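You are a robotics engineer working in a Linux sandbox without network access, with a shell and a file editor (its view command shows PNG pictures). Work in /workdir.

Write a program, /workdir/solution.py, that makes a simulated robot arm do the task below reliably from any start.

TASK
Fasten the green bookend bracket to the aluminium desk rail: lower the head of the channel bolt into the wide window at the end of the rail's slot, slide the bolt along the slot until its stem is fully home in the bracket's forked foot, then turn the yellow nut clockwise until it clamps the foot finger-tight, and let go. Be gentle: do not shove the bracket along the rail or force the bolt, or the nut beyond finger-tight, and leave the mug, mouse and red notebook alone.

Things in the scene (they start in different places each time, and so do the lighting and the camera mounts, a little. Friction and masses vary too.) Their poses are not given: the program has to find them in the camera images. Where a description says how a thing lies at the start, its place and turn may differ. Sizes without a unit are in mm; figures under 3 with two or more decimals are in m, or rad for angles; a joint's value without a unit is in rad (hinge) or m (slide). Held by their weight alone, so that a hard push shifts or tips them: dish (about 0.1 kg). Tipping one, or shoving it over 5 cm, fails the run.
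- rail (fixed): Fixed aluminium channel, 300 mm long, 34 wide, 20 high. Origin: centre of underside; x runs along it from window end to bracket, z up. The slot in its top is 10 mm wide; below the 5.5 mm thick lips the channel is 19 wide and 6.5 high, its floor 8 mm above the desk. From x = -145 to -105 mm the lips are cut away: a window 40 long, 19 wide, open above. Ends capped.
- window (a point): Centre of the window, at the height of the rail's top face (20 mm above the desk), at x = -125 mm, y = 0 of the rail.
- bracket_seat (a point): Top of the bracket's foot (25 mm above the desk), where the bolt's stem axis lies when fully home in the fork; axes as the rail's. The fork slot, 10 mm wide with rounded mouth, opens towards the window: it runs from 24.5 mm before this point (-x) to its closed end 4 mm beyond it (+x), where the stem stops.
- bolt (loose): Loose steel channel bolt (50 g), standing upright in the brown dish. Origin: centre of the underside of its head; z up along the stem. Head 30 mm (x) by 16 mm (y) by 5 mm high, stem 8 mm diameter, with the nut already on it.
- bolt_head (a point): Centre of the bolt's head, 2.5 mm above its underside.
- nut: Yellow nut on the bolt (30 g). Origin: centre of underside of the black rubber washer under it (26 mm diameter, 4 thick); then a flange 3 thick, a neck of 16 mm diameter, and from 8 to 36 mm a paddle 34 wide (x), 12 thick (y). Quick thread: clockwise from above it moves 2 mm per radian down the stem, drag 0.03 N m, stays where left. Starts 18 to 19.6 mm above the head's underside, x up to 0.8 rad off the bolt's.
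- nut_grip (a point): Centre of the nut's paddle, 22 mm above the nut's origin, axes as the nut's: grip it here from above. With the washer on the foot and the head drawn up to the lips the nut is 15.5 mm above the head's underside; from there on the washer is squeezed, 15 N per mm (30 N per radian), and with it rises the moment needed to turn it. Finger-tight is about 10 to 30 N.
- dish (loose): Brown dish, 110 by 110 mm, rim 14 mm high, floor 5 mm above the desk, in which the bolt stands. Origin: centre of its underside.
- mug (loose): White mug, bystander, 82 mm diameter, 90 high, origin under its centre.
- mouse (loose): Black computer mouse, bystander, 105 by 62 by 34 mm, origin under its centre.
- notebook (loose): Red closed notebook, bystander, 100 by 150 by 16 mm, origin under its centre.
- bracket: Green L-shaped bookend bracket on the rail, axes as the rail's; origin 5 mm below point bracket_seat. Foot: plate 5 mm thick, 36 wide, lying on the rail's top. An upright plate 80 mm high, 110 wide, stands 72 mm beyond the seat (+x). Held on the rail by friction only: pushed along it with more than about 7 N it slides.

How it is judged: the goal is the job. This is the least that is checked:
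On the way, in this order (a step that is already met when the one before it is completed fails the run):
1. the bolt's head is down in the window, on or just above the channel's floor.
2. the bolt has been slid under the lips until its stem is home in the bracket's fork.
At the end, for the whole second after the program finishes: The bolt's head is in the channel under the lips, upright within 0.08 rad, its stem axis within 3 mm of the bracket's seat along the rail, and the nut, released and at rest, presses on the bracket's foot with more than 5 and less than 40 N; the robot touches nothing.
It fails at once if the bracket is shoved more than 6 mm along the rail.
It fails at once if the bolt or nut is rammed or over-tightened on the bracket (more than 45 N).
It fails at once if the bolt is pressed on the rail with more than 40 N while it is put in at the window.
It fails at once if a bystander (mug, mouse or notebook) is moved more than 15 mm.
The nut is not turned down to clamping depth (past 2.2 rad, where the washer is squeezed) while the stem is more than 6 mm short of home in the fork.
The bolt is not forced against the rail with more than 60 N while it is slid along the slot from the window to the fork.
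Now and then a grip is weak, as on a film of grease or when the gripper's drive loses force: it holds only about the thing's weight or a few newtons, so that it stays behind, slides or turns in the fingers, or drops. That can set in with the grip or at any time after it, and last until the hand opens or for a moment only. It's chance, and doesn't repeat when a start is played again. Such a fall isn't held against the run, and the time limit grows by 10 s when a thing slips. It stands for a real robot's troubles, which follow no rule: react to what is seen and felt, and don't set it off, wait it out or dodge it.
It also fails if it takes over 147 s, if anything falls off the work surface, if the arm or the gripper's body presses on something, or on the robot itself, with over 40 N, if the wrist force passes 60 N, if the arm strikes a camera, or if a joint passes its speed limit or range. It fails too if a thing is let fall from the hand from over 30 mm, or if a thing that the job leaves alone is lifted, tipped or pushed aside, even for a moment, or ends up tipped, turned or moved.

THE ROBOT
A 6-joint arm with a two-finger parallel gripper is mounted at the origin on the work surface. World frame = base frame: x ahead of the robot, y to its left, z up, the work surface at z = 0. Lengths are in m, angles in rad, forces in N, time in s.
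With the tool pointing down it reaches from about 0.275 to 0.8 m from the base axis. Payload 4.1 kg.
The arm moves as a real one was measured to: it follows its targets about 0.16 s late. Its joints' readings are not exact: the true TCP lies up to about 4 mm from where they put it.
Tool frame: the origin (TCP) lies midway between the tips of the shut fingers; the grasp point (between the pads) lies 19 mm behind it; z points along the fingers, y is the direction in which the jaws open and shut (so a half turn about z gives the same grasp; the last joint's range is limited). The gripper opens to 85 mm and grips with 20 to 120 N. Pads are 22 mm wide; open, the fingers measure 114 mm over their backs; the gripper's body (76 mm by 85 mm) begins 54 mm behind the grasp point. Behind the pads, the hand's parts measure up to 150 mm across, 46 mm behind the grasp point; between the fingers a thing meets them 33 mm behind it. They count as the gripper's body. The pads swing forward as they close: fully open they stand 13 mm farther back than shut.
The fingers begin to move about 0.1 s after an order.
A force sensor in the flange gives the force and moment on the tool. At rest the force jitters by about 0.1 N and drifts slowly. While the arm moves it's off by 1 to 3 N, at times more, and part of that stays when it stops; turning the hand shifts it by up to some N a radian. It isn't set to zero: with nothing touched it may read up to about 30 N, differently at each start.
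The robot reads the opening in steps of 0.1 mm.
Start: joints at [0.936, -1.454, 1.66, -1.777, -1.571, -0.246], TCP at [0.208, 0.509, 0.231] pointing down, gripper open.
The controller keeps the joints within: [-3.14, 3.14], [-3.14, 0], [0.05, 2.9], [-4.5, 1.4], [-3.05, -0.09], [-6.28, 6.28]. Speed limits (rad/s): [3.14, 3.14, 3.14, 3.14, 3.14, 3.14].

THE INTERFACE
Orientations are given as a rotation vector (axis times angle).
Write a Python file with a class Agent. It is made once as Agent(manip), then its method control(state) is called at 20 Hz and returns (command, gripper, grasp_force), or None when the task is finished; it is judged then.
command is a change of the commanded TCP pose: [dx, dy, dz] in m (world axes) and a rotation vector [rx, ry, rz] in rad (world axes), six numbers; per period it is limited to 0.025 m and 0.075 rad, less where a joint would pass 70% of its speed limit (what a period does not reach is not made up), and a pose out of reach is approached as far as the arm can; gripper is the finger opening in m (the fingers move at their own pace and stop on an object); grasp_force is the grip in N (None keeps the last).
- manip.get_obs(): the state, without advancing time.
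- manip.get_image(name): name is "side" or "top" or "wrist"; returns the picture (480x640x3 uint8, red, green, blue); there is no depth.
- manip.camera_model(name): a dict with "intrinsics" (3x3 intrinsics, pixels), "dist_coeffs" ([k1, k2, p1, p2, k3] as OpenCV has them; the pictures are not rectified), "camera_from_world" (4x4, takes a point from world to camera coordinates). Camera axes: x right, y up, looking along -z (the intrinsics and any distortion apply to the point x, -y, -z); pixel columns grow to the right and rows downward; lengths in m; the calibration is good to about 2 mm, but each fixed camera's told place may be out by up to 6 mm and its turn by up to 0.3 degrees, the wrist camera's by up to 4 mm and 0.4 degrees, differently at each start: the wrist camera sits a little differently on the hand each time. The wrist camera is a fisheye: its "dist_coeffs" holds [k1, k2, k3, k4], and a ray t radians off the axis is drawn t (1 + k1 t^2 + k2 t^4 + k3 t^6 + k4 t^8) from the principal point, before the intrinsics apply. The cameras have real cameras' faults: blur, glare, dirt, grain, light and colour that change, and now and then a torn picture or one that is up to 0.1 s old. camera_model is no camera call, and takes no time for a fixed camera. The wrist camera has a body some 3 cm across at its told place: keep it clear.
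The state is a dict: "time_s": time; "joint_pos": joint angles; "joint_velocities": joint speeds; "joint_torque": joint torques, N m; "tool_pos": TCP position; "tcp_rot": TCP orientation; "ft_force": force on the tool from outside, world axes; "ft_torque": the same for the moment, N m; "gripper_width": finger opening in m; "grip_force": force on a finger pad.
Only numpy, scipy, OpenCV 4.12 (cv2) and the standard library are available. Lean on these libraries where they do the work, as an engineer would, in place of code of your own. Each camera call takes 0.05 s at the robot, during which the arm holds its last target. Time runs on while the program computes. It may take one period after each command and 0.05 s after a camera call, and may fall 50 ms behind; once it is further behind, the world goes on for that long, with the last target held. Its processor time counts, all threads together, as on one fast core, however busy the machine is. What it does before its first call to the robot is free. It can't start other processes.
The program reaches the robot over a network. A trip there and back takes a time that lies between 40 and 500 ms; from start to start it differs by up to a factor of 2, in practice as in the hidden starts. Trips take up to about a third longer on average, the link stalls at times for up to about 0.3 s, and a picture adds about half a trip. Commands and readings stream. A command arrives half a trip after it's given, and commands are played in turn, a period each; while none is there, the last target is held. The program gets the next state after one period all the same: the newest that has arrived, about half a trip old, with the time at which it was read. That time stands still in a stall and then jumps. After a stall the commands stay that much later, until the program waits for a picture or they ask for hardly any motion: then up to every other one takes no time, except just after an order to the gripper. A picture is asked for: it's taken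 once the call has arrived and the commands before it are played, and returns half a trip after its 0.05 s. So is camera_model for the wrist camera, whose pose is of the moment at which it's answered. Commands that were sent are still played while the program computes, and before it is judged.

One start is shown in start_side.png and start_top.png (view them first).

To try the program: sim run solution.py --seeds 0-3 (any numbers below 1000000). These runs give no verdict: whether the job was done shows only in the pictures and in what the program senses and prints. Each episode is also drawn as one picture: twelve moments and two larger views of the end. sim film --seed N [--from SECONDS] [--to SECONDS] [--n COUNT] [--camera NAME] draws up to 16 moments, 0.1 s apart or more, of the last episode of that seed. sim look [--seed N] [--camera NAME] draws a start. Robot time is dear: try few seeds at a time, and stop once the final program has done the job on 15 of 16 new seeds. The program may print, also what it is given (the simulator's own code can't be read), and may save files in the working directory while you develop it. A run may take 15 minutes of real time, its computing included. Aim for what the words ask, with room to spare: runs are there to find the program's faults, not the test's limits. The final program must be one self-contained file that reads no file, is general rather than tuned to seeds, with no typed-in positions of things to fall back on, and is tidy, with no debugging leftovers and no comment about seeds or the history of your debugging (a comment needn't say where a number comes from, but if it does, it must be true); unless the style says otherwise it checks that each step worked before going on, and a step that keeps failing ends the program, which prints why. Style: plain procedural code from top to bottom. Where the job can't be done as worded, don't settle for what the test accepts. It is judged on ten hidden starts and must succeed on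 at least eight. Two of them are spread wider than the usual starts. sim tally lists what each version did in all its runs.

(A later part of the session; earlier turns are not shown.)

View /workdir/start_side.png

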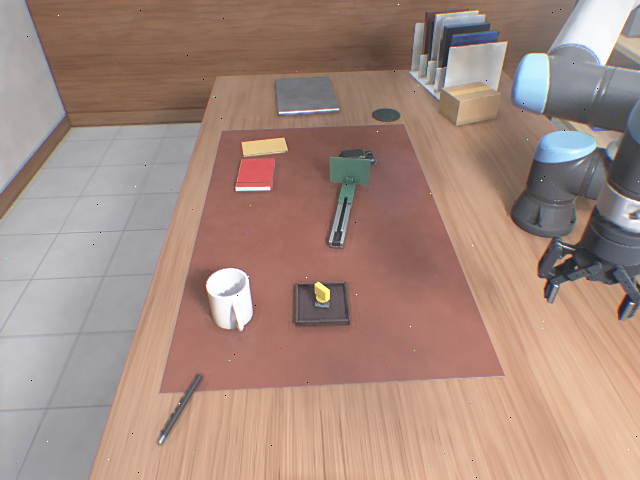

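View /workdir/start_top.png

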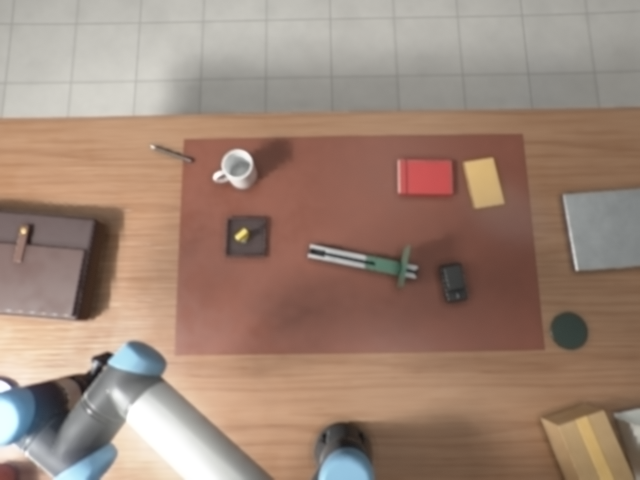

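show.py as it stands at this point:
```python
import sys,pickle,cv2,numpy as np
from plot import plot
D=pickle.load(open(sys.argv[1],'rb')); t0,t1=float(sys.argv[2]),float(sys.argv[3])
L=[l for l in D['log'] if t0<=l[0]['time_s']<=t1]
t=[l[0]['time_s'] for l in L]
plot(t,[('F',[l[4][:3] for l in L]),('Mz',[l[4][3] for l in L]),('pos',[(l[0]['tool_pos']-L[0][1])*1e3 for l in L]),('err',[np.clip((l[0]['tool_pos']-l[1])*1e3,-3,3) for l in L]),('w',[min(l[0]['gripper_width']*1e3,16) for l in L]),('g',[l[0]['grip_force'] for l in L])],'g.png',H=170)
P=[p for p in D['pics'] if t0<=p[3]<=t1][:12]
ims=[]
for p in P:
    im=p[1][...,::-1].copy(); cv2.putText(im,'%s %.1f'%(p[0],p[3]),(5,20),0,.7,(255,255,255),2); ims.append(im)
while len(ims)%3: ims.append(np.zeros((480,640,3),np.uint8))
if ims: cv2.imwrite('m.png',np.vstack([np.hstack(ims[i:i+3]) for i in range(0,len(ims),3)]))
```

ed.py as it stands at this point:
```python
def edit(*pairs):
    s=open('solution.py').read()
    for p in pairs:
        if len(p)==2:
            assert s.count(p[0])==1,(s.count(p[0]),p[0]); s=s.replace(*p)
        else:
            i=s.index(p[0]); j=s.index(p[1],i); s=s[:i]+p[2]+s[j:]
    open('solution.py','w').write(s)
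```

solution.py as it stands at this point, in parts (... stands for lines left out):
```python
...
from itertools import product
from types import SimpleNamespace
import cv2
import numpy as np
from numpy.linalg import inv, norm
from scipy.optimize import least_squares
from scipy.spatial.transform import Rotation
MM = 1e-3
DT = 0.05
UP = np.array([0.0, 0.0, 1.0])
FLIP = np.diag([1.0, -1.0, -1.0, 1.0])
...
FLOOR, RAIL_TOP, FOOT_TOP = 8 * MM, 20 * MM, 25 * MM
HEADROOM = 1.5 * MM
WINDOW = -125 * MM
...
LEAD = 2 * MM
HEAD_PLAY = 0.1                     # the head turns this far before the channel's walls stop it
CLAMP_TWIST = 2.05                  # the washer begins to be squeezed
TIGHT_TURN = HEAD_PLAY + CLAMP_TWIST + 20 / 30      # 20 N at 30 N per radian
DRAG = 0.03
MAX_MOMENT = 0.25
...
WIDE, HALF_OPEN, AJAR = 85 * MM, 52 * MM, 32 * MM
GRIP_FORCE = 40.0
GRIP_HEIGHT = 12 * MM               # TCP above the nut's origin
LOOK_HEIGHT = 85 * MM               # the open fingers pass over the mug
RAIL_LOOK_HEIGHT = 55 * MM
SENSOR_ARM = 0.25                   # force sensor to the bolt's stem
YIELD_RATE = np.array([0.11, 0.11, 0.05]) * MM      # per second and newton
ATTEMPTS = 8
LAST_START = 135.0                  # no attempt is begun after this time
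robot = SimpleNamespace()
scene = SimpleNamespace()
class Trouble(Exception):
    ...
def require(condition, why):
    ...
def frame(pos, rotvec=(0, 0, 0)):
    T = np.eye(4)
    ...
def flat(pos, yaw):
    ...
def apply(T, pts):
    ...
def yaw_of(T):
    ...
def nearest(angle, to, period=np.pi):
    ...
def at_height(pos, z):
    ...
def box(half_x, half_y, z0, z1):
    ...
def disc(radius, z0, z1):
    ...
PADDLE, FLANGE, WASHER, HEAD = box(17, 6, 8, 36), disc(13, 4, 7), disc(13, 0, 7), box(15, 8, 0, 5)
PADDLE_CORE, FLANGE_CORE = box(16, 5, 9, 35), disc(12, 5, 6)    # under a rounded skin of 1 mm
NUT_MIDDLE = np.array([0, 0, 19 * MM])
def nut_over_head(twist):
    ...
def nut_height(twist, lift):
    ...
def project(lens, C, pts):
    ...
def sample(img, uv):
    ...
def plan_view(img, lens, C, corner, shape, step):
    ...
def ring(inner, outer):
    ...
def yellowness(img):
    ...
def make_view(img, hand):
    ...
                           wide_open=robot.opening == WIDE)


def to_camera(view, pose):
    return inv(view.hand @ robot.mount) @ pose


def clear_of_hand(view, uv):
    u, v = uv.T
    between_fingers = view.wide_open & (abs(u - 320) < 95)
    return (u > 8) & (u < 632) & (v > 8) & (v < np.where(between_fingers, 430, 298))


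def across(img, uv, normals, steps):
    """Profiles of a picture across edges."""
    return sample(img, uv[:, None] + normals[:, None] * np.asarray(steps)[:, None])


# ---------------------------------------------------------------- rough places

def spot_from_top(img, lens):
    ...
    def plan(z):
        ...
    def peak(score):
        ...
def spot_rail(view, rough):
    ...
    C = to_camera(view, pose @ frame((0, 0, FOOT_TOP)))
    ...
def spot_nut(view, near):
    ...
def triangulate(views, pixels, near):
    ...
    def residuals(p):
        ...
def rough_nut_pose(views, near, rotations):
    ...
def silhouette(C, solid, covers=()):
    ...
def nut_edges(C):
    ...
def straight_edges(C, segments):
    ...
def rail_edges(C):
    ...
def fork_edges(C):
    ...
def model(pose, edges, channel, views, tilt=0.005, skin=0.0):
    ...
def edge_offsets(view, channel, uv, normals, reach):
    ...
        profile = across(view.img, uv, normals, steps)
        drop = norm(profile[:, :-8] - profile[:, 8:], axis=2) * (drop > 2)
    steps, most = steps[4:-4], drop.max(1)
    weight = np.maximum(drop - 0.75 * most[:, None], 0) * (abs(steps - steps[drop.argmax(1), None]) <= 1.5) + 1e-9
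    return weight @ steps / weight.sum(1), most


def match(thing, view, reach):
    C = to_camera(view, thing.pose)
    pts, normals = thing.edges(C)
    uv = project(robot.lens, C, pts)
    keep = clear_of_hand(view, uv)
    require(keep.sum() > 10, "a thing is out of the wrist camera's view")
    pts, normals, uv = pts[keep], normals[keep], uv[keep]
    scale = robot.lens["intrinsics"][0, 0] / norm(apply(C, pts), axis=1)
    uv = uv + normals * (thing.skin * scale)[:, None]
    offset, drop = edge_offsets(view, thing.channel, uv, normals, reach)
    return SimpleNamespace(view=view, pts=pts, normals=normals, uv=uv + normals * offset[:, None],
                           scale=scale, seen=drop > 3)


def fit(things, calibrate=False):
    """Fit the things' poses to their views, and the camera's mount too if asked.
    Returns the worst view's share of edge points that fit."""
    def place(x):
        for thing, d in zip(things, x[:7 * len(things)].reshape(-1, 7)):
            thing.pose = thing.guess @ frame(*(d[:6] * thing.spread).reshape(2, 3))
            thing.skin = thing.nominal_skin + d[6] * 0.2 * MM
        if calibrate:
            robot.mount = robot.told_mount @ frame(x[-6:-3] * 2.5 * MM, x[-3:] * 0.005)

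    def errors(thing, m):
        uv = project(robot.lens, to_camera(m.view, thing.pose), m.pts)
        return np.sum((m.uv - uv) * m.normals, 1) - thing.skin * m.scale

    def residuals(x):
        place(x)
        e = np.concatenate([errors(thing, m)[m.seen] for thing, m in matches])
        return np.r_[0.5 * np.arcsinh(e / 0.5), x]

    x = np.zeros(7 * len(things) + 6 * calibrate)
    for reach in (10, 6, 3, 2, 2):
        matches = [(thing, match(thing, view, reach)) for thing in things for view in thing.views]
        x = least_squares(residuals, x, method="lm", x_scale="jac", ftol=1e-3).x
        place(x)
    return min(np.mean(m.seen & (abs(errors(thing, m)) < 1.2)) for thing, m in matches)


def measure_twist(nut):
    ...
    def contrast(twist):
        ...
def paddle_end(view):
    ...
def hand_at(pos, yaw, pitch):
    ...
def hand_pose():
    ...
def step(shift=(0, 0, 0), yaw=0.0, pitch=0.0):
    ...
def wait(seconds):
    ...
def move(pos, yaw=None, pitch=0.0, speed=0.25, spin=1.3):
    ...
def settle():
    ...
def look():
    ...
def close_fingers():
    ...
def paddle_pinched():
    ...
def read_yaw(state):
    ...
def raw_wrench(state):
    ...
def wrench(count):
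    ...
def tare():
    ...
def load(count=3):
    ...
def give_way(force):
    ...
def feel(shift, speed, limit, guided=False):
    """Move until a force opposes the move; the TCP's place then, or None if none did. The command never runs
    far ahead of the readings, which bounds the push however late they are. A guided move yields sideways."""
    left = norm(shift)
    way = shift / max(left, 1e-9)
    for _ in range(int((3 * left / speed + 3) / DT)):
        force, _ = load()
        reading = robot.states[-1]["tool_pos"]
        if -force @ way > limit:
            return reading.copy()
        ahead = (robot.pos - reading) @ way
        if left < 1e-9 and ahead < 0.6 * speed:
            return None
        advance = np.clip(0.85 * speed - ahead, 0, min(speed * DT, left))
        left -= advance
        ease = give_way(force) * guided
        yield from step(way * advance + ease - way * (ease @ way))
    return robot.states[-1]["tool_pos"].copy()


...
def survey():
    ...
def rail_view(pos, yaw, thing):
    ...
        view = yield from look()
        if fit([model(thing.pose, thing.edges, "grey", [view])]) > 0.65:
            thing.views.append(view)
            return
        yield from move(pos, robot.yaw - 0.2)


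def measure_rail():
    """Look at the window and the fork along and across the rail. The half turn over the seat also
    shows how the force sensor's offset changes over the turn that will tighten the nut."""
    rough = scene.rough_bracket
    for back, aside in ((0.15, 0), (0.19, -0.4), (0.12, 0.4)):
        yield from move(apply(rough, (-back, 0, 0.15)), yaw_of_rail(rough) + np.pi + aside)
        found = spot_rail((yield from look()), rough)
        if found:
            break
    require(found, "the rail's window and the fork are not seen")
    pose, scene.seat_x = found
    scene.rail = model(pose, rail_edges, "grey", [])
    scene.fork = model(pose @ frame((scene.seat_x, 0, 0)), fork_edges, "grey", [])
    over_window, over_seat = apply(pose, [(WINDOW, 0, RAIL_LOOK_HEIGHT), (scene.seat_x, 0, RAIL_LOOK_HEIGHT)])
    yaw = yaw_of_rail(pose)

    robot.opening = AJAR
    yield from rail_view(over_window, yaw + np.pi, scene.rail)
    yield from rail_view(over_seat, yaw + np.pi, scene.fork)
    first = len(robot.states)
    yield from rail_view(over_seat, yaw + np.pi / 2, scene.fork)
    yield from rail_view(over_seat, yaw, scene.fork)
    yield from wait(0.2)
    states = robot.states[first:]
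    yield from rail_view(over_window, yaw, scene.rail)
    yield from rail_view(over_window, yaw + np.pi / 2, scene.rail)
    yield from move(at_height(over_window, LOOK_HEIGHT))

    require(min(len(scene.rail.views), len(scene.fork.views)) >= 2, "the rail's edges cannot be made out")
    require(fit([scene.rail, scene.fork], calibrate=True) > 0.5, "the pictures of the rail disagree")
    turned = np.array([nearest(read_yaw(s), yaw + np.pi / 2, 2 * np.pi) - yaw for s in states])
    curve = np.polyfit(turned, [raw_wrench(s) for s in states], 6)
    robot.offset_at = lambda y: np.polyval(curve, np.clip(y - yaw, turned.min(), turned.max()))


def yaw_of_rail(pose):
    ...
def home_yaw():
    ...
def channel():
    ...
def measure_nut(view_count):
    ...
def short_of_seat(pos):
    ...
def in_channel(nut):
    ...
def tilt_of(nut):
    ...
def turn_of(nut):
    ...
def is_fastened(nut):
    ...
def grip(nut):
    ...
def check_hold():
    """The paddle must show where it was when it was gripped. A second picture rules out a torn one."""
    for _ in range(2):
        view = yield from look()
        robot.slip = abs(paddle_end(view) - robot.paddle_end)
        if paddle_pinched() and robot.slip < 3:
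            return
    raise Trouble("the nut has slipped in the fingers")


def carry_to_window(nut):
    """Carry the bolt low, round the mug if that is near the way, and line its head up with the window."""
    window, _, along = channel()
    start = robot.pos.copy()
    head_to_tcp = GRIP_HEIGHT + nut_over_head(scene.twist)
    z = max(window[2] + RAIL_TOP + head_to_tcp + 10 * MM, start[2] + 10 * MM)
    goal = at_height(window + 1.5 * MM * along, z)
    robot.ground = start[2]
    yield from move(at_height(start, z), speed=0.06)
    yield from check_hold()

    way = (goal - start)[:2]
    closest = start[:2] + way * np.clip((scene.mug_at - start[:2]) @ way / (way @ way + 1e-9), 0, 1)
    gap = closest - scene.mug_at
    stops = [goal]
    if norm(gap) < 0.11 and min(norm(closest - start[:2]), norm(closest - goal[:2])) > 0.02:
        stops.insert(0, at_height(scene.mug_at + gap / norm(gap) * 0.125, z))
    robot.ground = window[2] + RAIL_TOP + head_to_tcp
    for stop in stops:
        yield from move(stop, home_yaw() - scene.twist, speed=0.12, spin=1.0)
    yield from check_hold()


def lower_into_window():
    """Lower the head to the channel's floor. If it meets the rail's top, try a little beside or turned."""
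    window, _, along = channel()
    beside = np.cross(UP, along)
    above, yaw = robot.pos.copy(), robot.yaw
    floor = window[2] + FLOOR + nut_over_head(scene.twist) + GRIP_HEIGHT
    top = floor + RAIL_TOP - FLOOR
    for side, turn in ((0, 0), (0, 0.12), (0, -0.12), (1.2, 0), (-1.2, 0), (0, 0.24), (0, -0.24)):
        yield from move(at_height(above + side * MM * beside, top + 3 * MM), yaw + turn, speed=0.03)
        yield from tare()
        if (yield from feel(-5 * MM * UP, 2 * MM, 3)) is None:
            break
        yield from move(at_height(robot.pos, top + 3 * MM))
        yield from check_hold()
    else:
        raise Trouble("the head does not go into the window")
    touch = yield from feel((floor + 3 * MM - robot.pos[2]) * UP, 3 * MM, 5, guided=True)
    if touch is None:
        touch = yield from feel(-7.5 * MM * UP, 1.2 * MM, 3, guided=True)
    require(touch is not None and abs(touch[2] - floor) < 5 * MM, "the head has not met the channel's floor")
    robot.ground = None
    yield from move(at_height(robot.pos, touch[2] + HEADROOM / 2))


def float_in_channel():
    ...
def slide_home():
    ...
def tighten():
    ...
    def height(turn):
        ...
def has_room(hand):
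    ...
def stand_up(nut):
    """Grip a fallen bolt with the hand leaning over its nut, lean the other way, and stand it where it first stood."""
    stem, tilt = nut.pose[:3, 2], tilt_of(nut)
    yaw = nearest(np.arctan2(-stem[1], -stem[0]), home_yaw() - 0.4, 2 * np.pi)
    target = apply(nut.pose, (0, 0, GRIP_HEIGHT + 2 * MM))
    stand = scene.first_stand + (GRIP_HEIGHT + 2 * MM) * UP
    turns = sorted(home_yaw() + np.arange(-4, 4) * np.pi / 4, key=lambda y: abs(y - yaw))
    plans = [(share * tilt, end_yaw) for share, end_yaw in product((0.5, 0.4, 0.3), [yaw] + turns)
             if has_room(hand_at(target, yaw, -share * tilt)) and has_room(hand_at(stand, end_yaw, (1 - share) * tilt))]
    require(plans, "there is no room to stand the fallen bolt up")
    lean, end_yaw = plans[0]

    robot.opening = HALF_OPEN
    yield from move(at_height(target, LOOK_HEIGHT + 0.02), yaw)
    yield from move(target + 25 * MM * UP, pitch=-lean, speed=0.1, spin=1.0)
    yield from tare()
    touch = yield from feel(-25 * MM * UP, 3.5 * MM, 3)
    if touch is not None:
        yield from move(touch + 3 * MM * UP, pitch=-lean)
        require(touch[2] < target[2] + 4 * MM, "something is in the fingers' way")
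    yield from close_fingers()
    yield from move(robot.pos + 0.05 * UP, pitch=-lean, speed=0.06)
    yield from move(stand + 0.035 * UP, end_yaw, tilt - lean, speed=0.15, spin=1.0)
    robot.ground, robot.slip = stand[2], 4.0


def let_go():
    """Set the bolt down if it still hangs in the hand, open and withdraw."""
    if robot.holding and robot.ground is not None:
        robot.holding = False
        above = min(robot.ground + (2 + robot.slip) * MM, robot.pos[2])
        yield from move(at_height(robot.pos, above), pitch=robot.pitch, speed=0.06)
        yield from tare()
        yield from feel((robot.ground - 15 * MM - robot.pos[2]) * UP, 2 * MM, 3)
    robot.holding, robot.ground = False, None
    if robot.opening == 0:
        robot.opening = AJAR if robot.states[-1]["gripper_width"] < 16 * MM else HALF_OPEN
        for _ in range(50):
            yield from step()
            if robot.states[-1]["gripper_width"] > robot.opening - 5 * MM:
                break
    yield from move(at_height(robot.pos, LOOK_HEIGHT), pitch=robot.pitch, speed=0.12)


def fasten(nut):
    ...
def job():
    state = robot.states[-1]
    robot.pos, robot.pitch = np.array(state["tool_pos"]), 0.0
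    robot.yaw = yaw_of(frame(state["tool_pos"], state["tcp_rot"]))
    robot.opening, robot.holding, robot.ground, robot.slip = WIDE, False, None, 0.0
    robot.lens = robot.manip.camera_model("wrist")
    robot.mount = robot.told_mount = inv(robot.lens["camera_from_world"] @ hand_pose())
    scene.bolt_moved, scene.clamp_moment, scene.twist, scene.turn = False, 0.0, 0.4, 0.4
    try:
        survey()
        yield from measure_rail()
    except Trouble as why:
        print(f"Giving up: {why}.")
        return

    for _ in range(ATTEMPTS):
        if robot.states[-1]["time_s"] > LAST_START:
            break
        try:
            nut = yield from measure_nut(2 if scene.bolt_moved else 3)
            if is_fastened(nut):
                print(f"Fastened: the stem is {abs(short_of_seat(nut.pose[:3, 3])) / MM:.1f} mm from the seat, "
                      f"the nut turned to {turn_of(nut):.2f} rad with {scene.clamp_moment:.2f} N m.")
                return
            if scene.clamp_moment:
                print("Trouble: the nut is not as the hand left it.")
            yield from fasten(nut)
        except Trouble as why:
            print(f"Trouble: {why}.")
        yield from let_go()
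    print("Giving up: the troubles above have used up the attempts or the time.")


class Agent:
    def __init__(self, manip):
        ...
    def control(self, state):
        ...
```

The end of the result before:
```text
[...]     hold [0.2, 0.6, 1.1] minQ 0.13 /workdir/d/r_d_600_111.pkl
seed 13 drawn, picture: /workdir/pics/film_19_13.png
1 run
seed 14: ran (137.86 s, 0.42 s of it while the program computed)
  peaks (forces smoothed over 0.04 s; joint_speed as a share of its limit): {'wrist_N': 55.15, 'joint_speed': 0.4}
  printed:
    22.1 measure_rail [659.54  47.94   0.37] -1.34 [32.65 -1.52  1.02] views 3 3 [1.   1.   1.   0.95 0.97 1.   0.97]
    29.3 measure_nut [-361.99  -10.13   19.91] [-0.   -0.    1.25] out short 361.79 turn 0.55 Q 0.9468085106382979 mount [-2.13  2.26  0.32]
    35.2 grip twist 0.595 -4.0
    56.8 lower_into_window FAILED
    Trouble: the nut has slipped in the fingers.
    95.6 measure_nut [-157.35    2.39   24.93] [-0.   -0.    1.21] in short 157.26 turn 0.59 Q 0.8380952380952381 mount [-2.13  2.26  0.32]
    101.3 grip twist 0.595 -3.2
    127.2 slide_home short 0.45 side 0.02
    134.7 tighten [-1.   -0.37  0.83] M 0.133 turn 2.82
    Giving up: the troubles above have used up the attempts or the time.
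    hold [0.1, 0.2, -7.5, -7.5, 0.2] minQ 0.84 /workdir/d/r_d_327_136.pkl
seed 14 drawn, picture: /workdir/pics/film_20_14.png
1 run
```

```bash
cd /workdir; python3 show.py d/r_d_600_111.pkl 3 30; mv m.png m1.png;  python3 show.py d/r_d_274_106.pkl 3 30; mv m.png m2.png; python3 show.py d/r_d_327_136.pkl 38 97
```

View /workdir/g.png

View /workdir/m.png

View /workdir/m2.png

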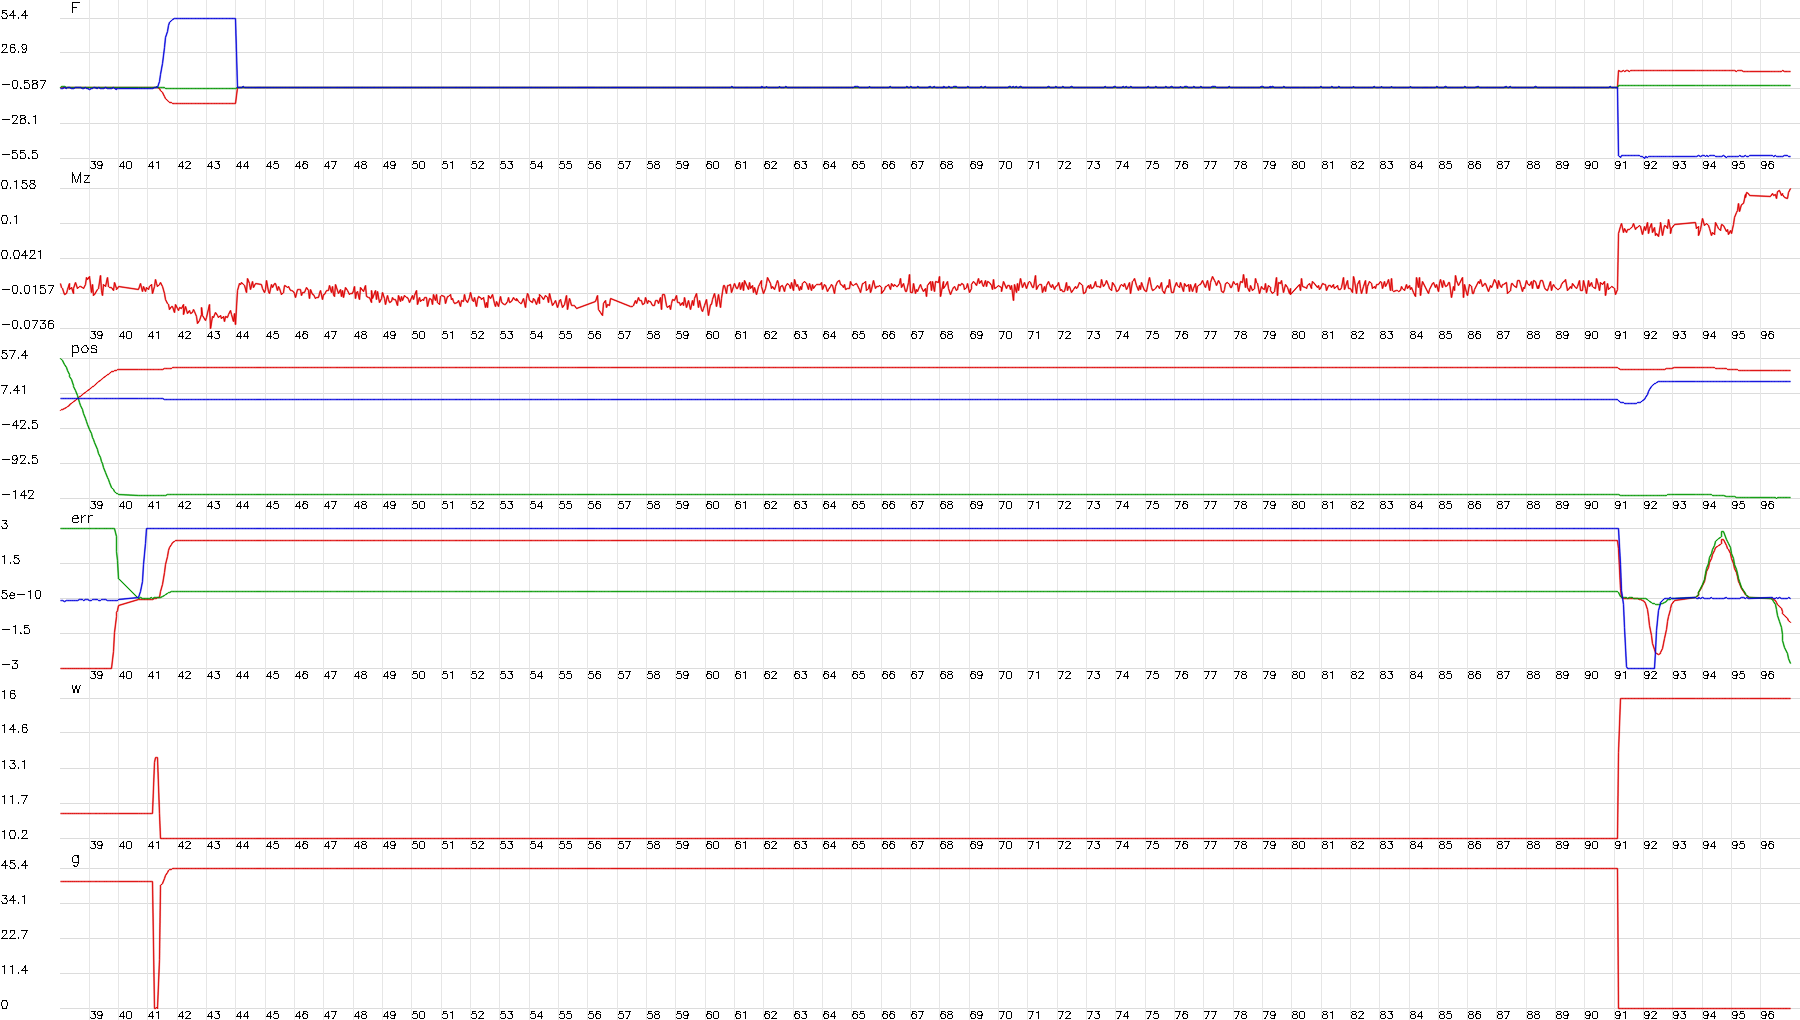

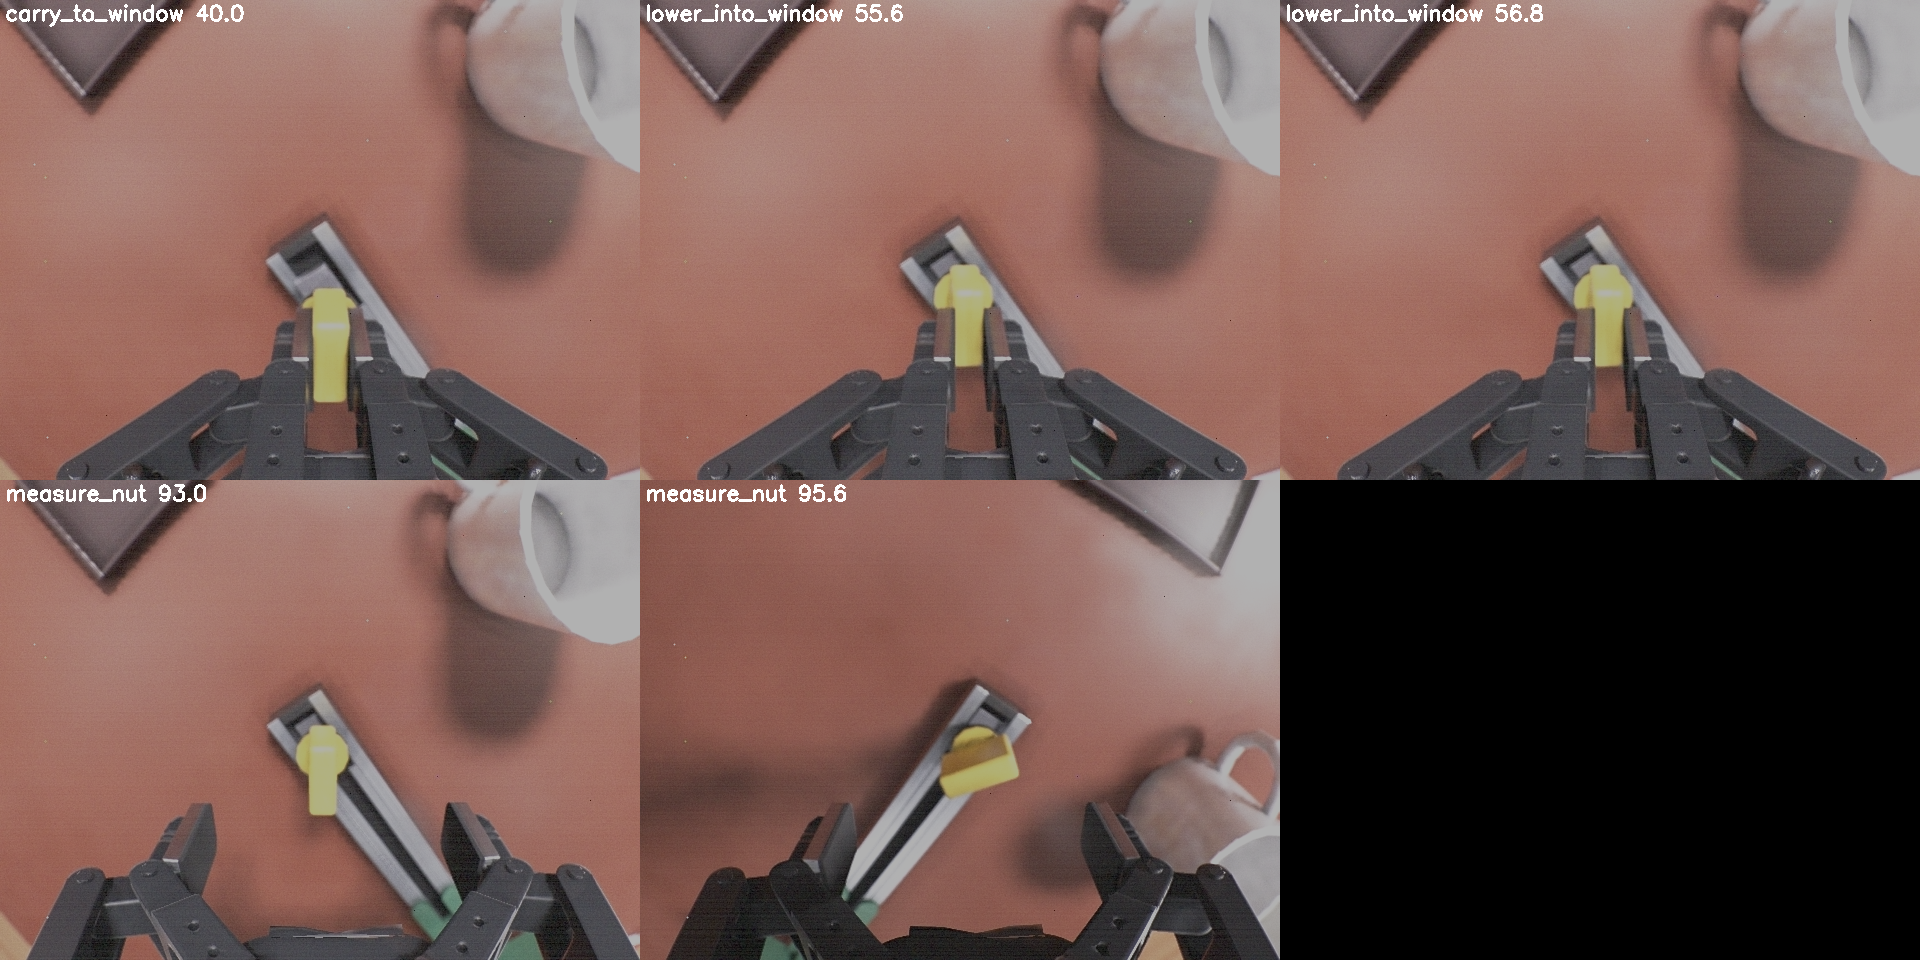

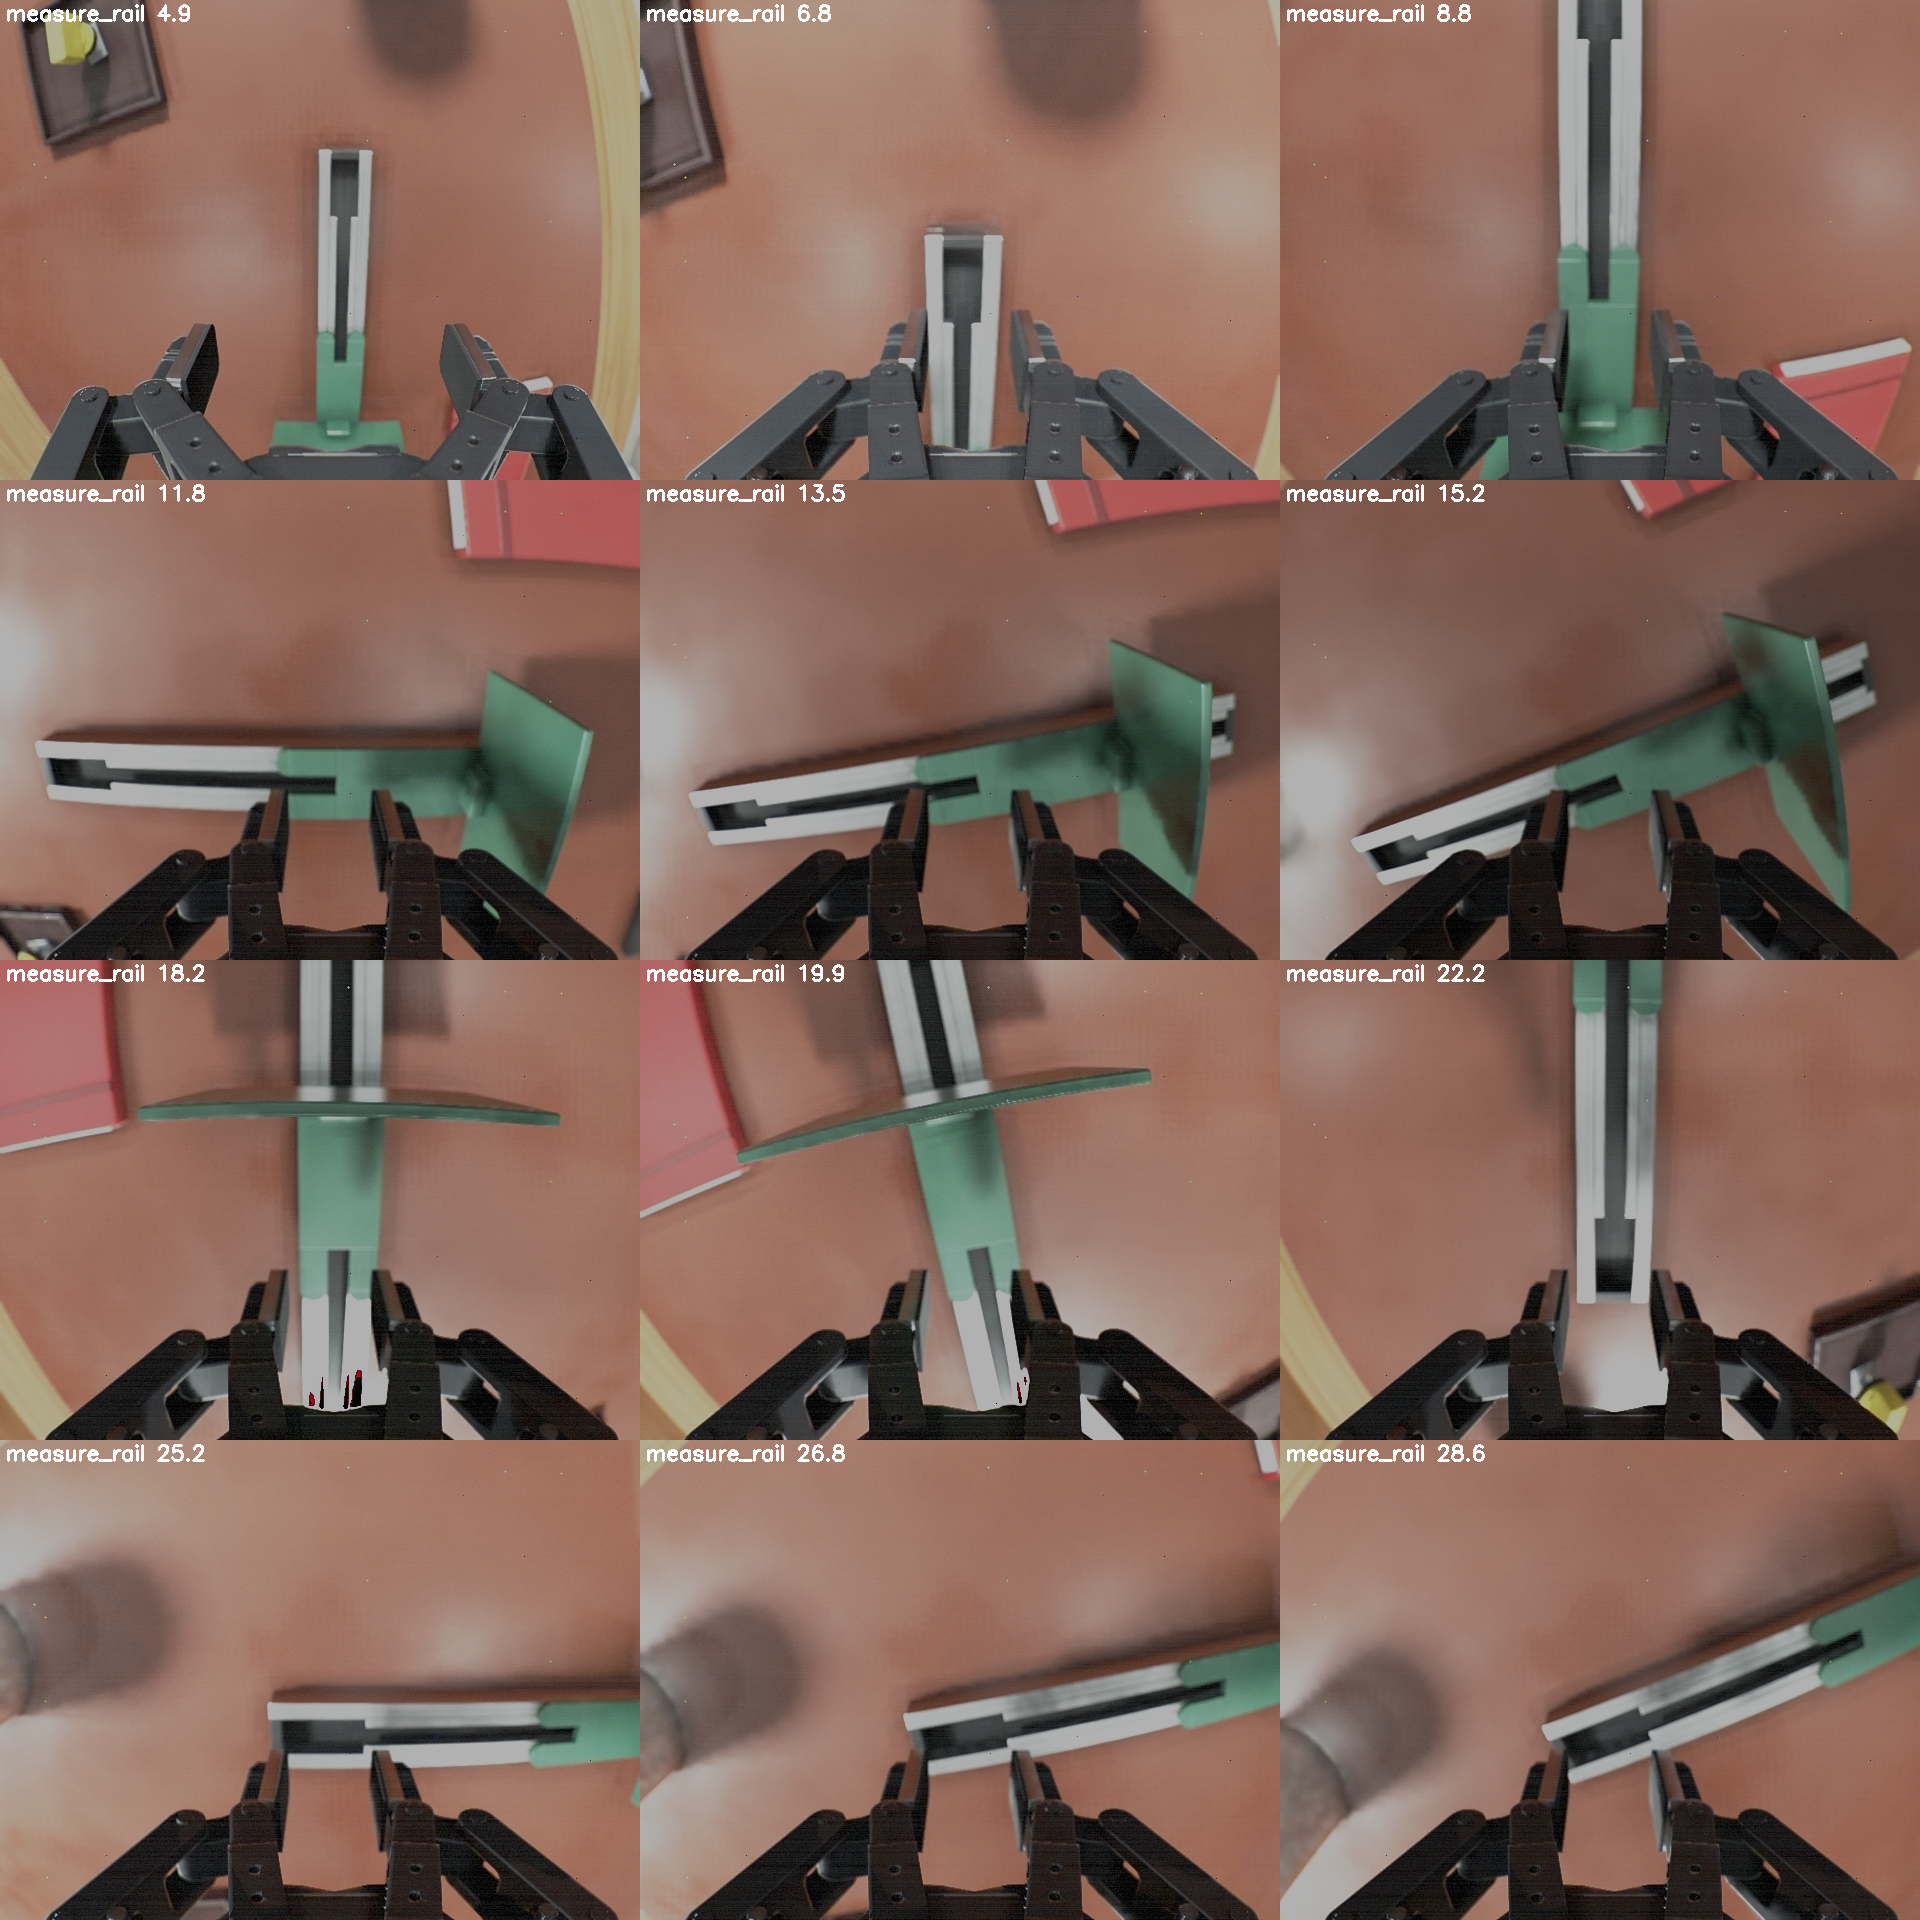

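```bash
cd /workdir; python3 - <<'E'
from ed import edit
edit(
("def clear_of_hand(view, uv):","def across",'''def clear_of_hand(view, uv):
    u, v = uv.T
    aside = abs(u - 320)
    lowest = np.where(aside < 95, 430, 310) if view.wide_open else np.where(aside > 115, 350, 298)
    return (aside < 312) & (v > 8) & (v < lowest)


'''),
("def match(thing, view, reach):\n",'''def best_shift(channel, uv, normals):
    """The shift in pixels at which a set of edges, taken together, fits a picture best."""
    shifts = np.array(list(product(np.arange(-28.0, 29, 2), repeat=2)))
    at = uv + shifts[:, None]
    drop = sample(channel, at - 1.5 * normals) - sample(channel, at + 1.5 * normals)
    return shifts[np.argmax(np.sqrt(np.maximum(drop, 0)).mean(1) - 0.003 * norm(shifts, axis=1))]


def match(thing, view, reach, search):
'''),
("    offset, drop = edge_offsets(view, thing.channel, uv, normals, reach)\n","    if search:\n        uv = uv + best_shift(getattr(view, thing.channel), uv, normals)\n    offset, drop = edge_offsets(view, thing.channel, uv, normals, reach)\n"),
("    for reach in (10, 6, 3, 2, 2):\n        matches = [(thing, match(thing, view, reach))","    for reach in (8, 6, 3, 2, 2):\n        matches = [(thing, match(thing, view, reach, search=reach == 8))"),
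("    for _ in range(int((3 * left / speed + 3) / DT)):\n","    stalled = 0\n    while stalled < 3 / DT:\n"),
("        left -= advance\n","        left -= advance\n        stalled = stalled + 1 if advance < 0.1 * speed * DT else 0\n"),
("    yield from rail_view(over_seat, yaw + np.pi / 2, scene.fork)","    yield from rail_view(over_seat + beside, yaw + np.pi / 2, scene.fork)"),
("    yield from rail_view(over_window, yaw + np.pi / 2, scene.rail)","    yield from rail_view(over_window + beside, yaw + np.pi / 2, scene.rail)"),
("    yaw = yaw_of_rail(pose)\n","    yaw, beside = yaw_of_rail(pose), -15 * MM * pose[:3, 1]\n"),
("    robot.ground = start[2]\n","    robot.ground = start[2] - 3 * MM\n"),
("    robot.ground = window[2] + RAIL_TOP + head_to_tcp\n","    robot.ground = window[2] + FLOOR + head_to_tcp - 4 * MM\n"),
("def lower_into_window():","    if touch is None:\n        touch = yield from feel(-7.5",'''def lower_into_window():
    """Lower the head to the channel's floor. If it meets the rail's top, try a little beside or turned."""
    window, _, along = channel()
    above, yaw = robot.pos.copy(), robot.yaw
    floor = window[2] + FLOOR + nut_over_head(scene.twist) + GRIP_HEIGHT
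    yield from tare()
    for side, turn in ((0, 0), (0, 0.12), (0, -0.12), (1.2, 0), (-1.2, 0), (0, 0.24), (0, -0.24)):
        if side or turn:
            yield from move(at_height(above + side * MM * np.cross(UP, along), robot.pos[2]), yaw + turn)
        touch = yield from feel((floor + 3 * MM - robot.pos[2]) * UP, 2.3 * MM, 3.5, guided=True)
        if touch is None or touch[2] < floor + 5 * MM:
            break
        yield from move(at_height(robot.pos, touch[2] + 2 * MM))
        yield from check_hold()
'''),
("        robot.slip = abs(paddle_end(view) - robot.paddle_end)\n        if paddle_pinched() and robot.slip < 3:","        if paddle_pinched() and abs(paddle_end(view) - robot.paddle_end) < 3:"),
("    robot.ground, robot.slip = stand[2], 4.0\n","    yield from move(stand + 8 * MM * UP, pitch=robot.pitch, speed=0.06)\n    yield from tare()\n    robot.ground = stand[2] - 10 * MM\n"),
("        above = min(robot.ground + (2","    robot.holding, robot.ground = False, None","        yield from feel(min(robot.ground - robot.pos[2], 0) * UP, 2.3 * MM, 4)\n"),
("robot.ground, robot.slip = WIDE, False, None, 0.0","robot.ground = WIDE, False, None"),
('''    """Set the bolt down if it still hangs in the hand, open and withdraw."""''','''    """Set the bolt down if it still hangs in the hand, going no lower than robot.ground; open and withdraw."""'''),
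('''    print("Giving up: the troubles above have used up the attempts or the time.")''','''    print("The nut is tightened, but there is no time or attempt left to check it." if scene.clamp_moment
          else "Giving up: the troubles above have used up the attempts or the time.")'''),
)
E
cat > t8.py <<'E'
import sys,pickle,glob,time
from solution import *
np.set_printoptions(precision=2,suppress=True,linewidth=170)
for f in sorted(sum([glob.glob(f'd/r_{k}_*') for k in sys.argv[1:]],[])):
    D=pickle.load(open(f,'rb')); robot.lens=D['lens']; robot.mount=robot.told_mount=D['told']
    V=[]
    for p in D['pics']:
        if p[0]=='measure_rail': robot.opening=p[4]; V.append(make_view(p[1],p[2]))
    rough=spot_from_top(*D['top'][-1])[2]
    pose,scene.seat_x=spot_rail(V[0],rough)
    rail=model(pose,rail_edges,'grey',[]); fork=model(pose@frame((scene.seat_x,0,0)),fork_edges,'grey',[]); Q=[]
    t=time.time()
    for v in V[1:]:
        th=rail if apply(inv(pose),v.hand[:3,3])[0]<-.1 else fork
        Q.append(fit([model(th.pose,th.edges,'grey',[v])])); th.views.append(v)
    q=fit([rail,fork],True)
    print(f,np.array(Q),round(q,2),(apply(rail.pose,(WINDOW,0,0))-apply(D['rail'],(WINDOW,0,0)))*1e3,(fork.pose-D['fork'])[:3,3]*1e3,round(time.time()-t,2))
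E
python3 t8.py b c d
```

```text
d/r_b_20_87.pkl [1. 1. 1. 1. 1. 1.] 0.9 [ 0.01  0.01 -0.01] [ 0.   -0.   -0.01] 0.29
d/r_b_317_94.pkl [0.94 0.99 1.   1.   1.   1.  ] 0.75 [ 0.06 -0.01 -0.22] [-0.01 -0.04 -0.11] 0.3
d/r_b_41_98.pkl [1. 1. 1. 1. 1. 1.] 0.99 [0.   0.   0.01] [ 0.   -0.   -0.04] 0.28
d/r_b_85_96.pkl [1.   0.99 0.97 1.   0.99 1.  ] 0.94 [ 0.03  0.01 -0.04] [-0.   -0.02 -0.  ] 0.26
d/r_c_196_108.pkl [1.   1.   1.   1.   0.99 1.  ] 0.85 [0.02 0.01 0.  ] [ 0.01 -0.   -0.02] 0.29
d/r_c_235_130.pkl [1. 1. 1. 1. 1. 1.] 1.0 [ 0.03  0.03 -0.01] [ 0.01 -0.01 -0.02] 0.42
d/r_c_750_132.pkl [1. 1. 1. 1. 1. 1.] 1.0 [ 0.02  0.04 -0.02] [ 0.02 -0.04  0.01] 0.36
Traceback (most recent call last):
  File "/workdir/t8.py", line 15, in <module>
    Q.append(fit([model(th.pose,th.edges,'grey',[v])])); th.views.append(v)
             ~~~^^^^^^^^^^^^^^^^^^^^^^^^^^^^^^^^^^^^^^
  File "/workdir/solution.py", line 418, in fit
    matches = [(thing, match(thing, view, reach, search=reach == 8)) for thing in things for view in thing.views]
                       ~~~~~^^^^^^^^^^^^^^^^^^^^^^^^^^^^^^^^^^^^^^^
  File "/workdir/solution.py", line 386, in match
    require(keep.sum() > 10, "a thing is out of the wrist camera's view")
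    ~~~~~~~^^^^^^^^^^^^^^^^^^^^^^^^^^^^^^^^^^^^^^^^^^^^^^^^^^^^^^^^^^^^^^
  File "/workdir/solution.py", line 58, in require
    raise Trouble(why)
solution.Trouble: a thing is out of the wrist camera's view
```

```bash
cd /workdir; python3 - <<'E'
from ed import edit
edit(
("def best_shift(","def fit(",'''def best_shift(channel, uv, normals, weights):
    """The shift in pixels at which a set of edges, taken together, fits a picture best."""
    shifts = np.array(list(product(np.arange(-28.0, 29, 2), repeat=2)))
    at = uv + shifts[:, None]
    drop = sample(channel, at - 1.5 * normals) - sample(channel, at + 1.5 * normals)
    return shifts[np.argmax(np.sqrt(np.maximum(drop, 0)) @ weights - 0.003 * norm(shifts, axis=1))]


def match(thing, view, reach, search):
    """Find the thing's edge points in a view. The weights add up to one over those that the hand does not hide."""
    C = to_camera(view, thing.pose)
    pts, normals = thing.edges(C)
    scale = robot.lens["intrinsics"][0, 0] / norm(apply(C, pts), axis=1)
    uv = project(robot.lens, C, pts) + normals * (thing.skin * scale)[:, None]
    clear = clear_of_hand(view, uv)
    weights = clear / max(clear.sum(), 20)
    if search:
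        uv = uv + best_shift(getattr(view, thing.channel), uv, normals, weights)
    offset, drop = edge_offsets(view, thing.channel, uv, normals, reach)
    return SimpleNamespace(view=view, pts=pts, normals=normals, uv=uv + normals * offset[:, None],
                           scale=scale, weights=weights, seen=clear & (drop > 3))


'''),
("min(np.mean(m.seen & (abs(errors(thing, m)) < 1.2)) for","min(m.weights @ (m.seen & (abs(errors(thing, m)) < 1.2)) for"),
)
E
python3 t8.py b c d
```

```text
d/r_b_20_87.pkl [1. 1. 1. 1. 1. 1.] 0.9 [ 0.01  0.01 -0.02] [ 0.   -0.   -0.01] 0.34
d/r_b_317_94.pkl [0.94 0.99 1.   1.   1.   1.  ] 0.75 [ 0.06 -0.01 -0.23] [-0.01 -0.04 -0.11] 0.37
d/r_b_41_98.pkl [1. 1. 1. 1. 1. 1.] 0.99 [0.   0.   0.01] [ 0.   -0.   -0.04] 0.32
d/r_b_85_96.pkl [1.   0.99 0.97 1.   0.99 1.  ] 0.94 [ 0.03  0.01 -0.04] [-0.   -0.02 -0.  ] 0.3
d/r_c_196_108.pkl [1.   1.   1.   1.   0.99 1.  ] 0.85 [0.02 0.01 0.01] [ 0.01 -0.   -0.02] 0.32
d/r_c_235_130.pkl [1. 1. 1. 1. 1. 1.] 1.0 [ 0.03  0.03 -0.01] [ 0.01 -0.01 -0.02] 0.37
d/r_c_750_132.pkl [1. 1. 1. 1. 1. 1.] 1.0 [ 0.02  0.04 -0.02] [ 0.02 -0.04  0.01] 0.31
d/r_d_274_106.pkl [1.   0.99 1.   0.35 0.35 1.   1.   1.   1.   1.   1.  ] 0.35 [0.75 2.68 0.1 ] [-0.16 -0.56  0.41] 0.5
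d/r_d_327_136.pkl [1.   1.   1.   0.95 0.97 1.  ] 0.97 [ 0.04  0.02 -0.04] [-0.   -0.02  0.  ] 0.38
d/r_d_414_108.pkl [1. 1. 1. 1. 1. 1.] 1.0 [0.01 0.   0.01] [-0. -0. -0.] 0.28
d/r_d_600_111.pkl [1.   1.   0.97 0.89 0.93 0.98 0.98 1.   1.   1.  ] 0.86 [ 0.09  0.09 -0.25] [ 0.05 -0.   -0.23] 0.5
```

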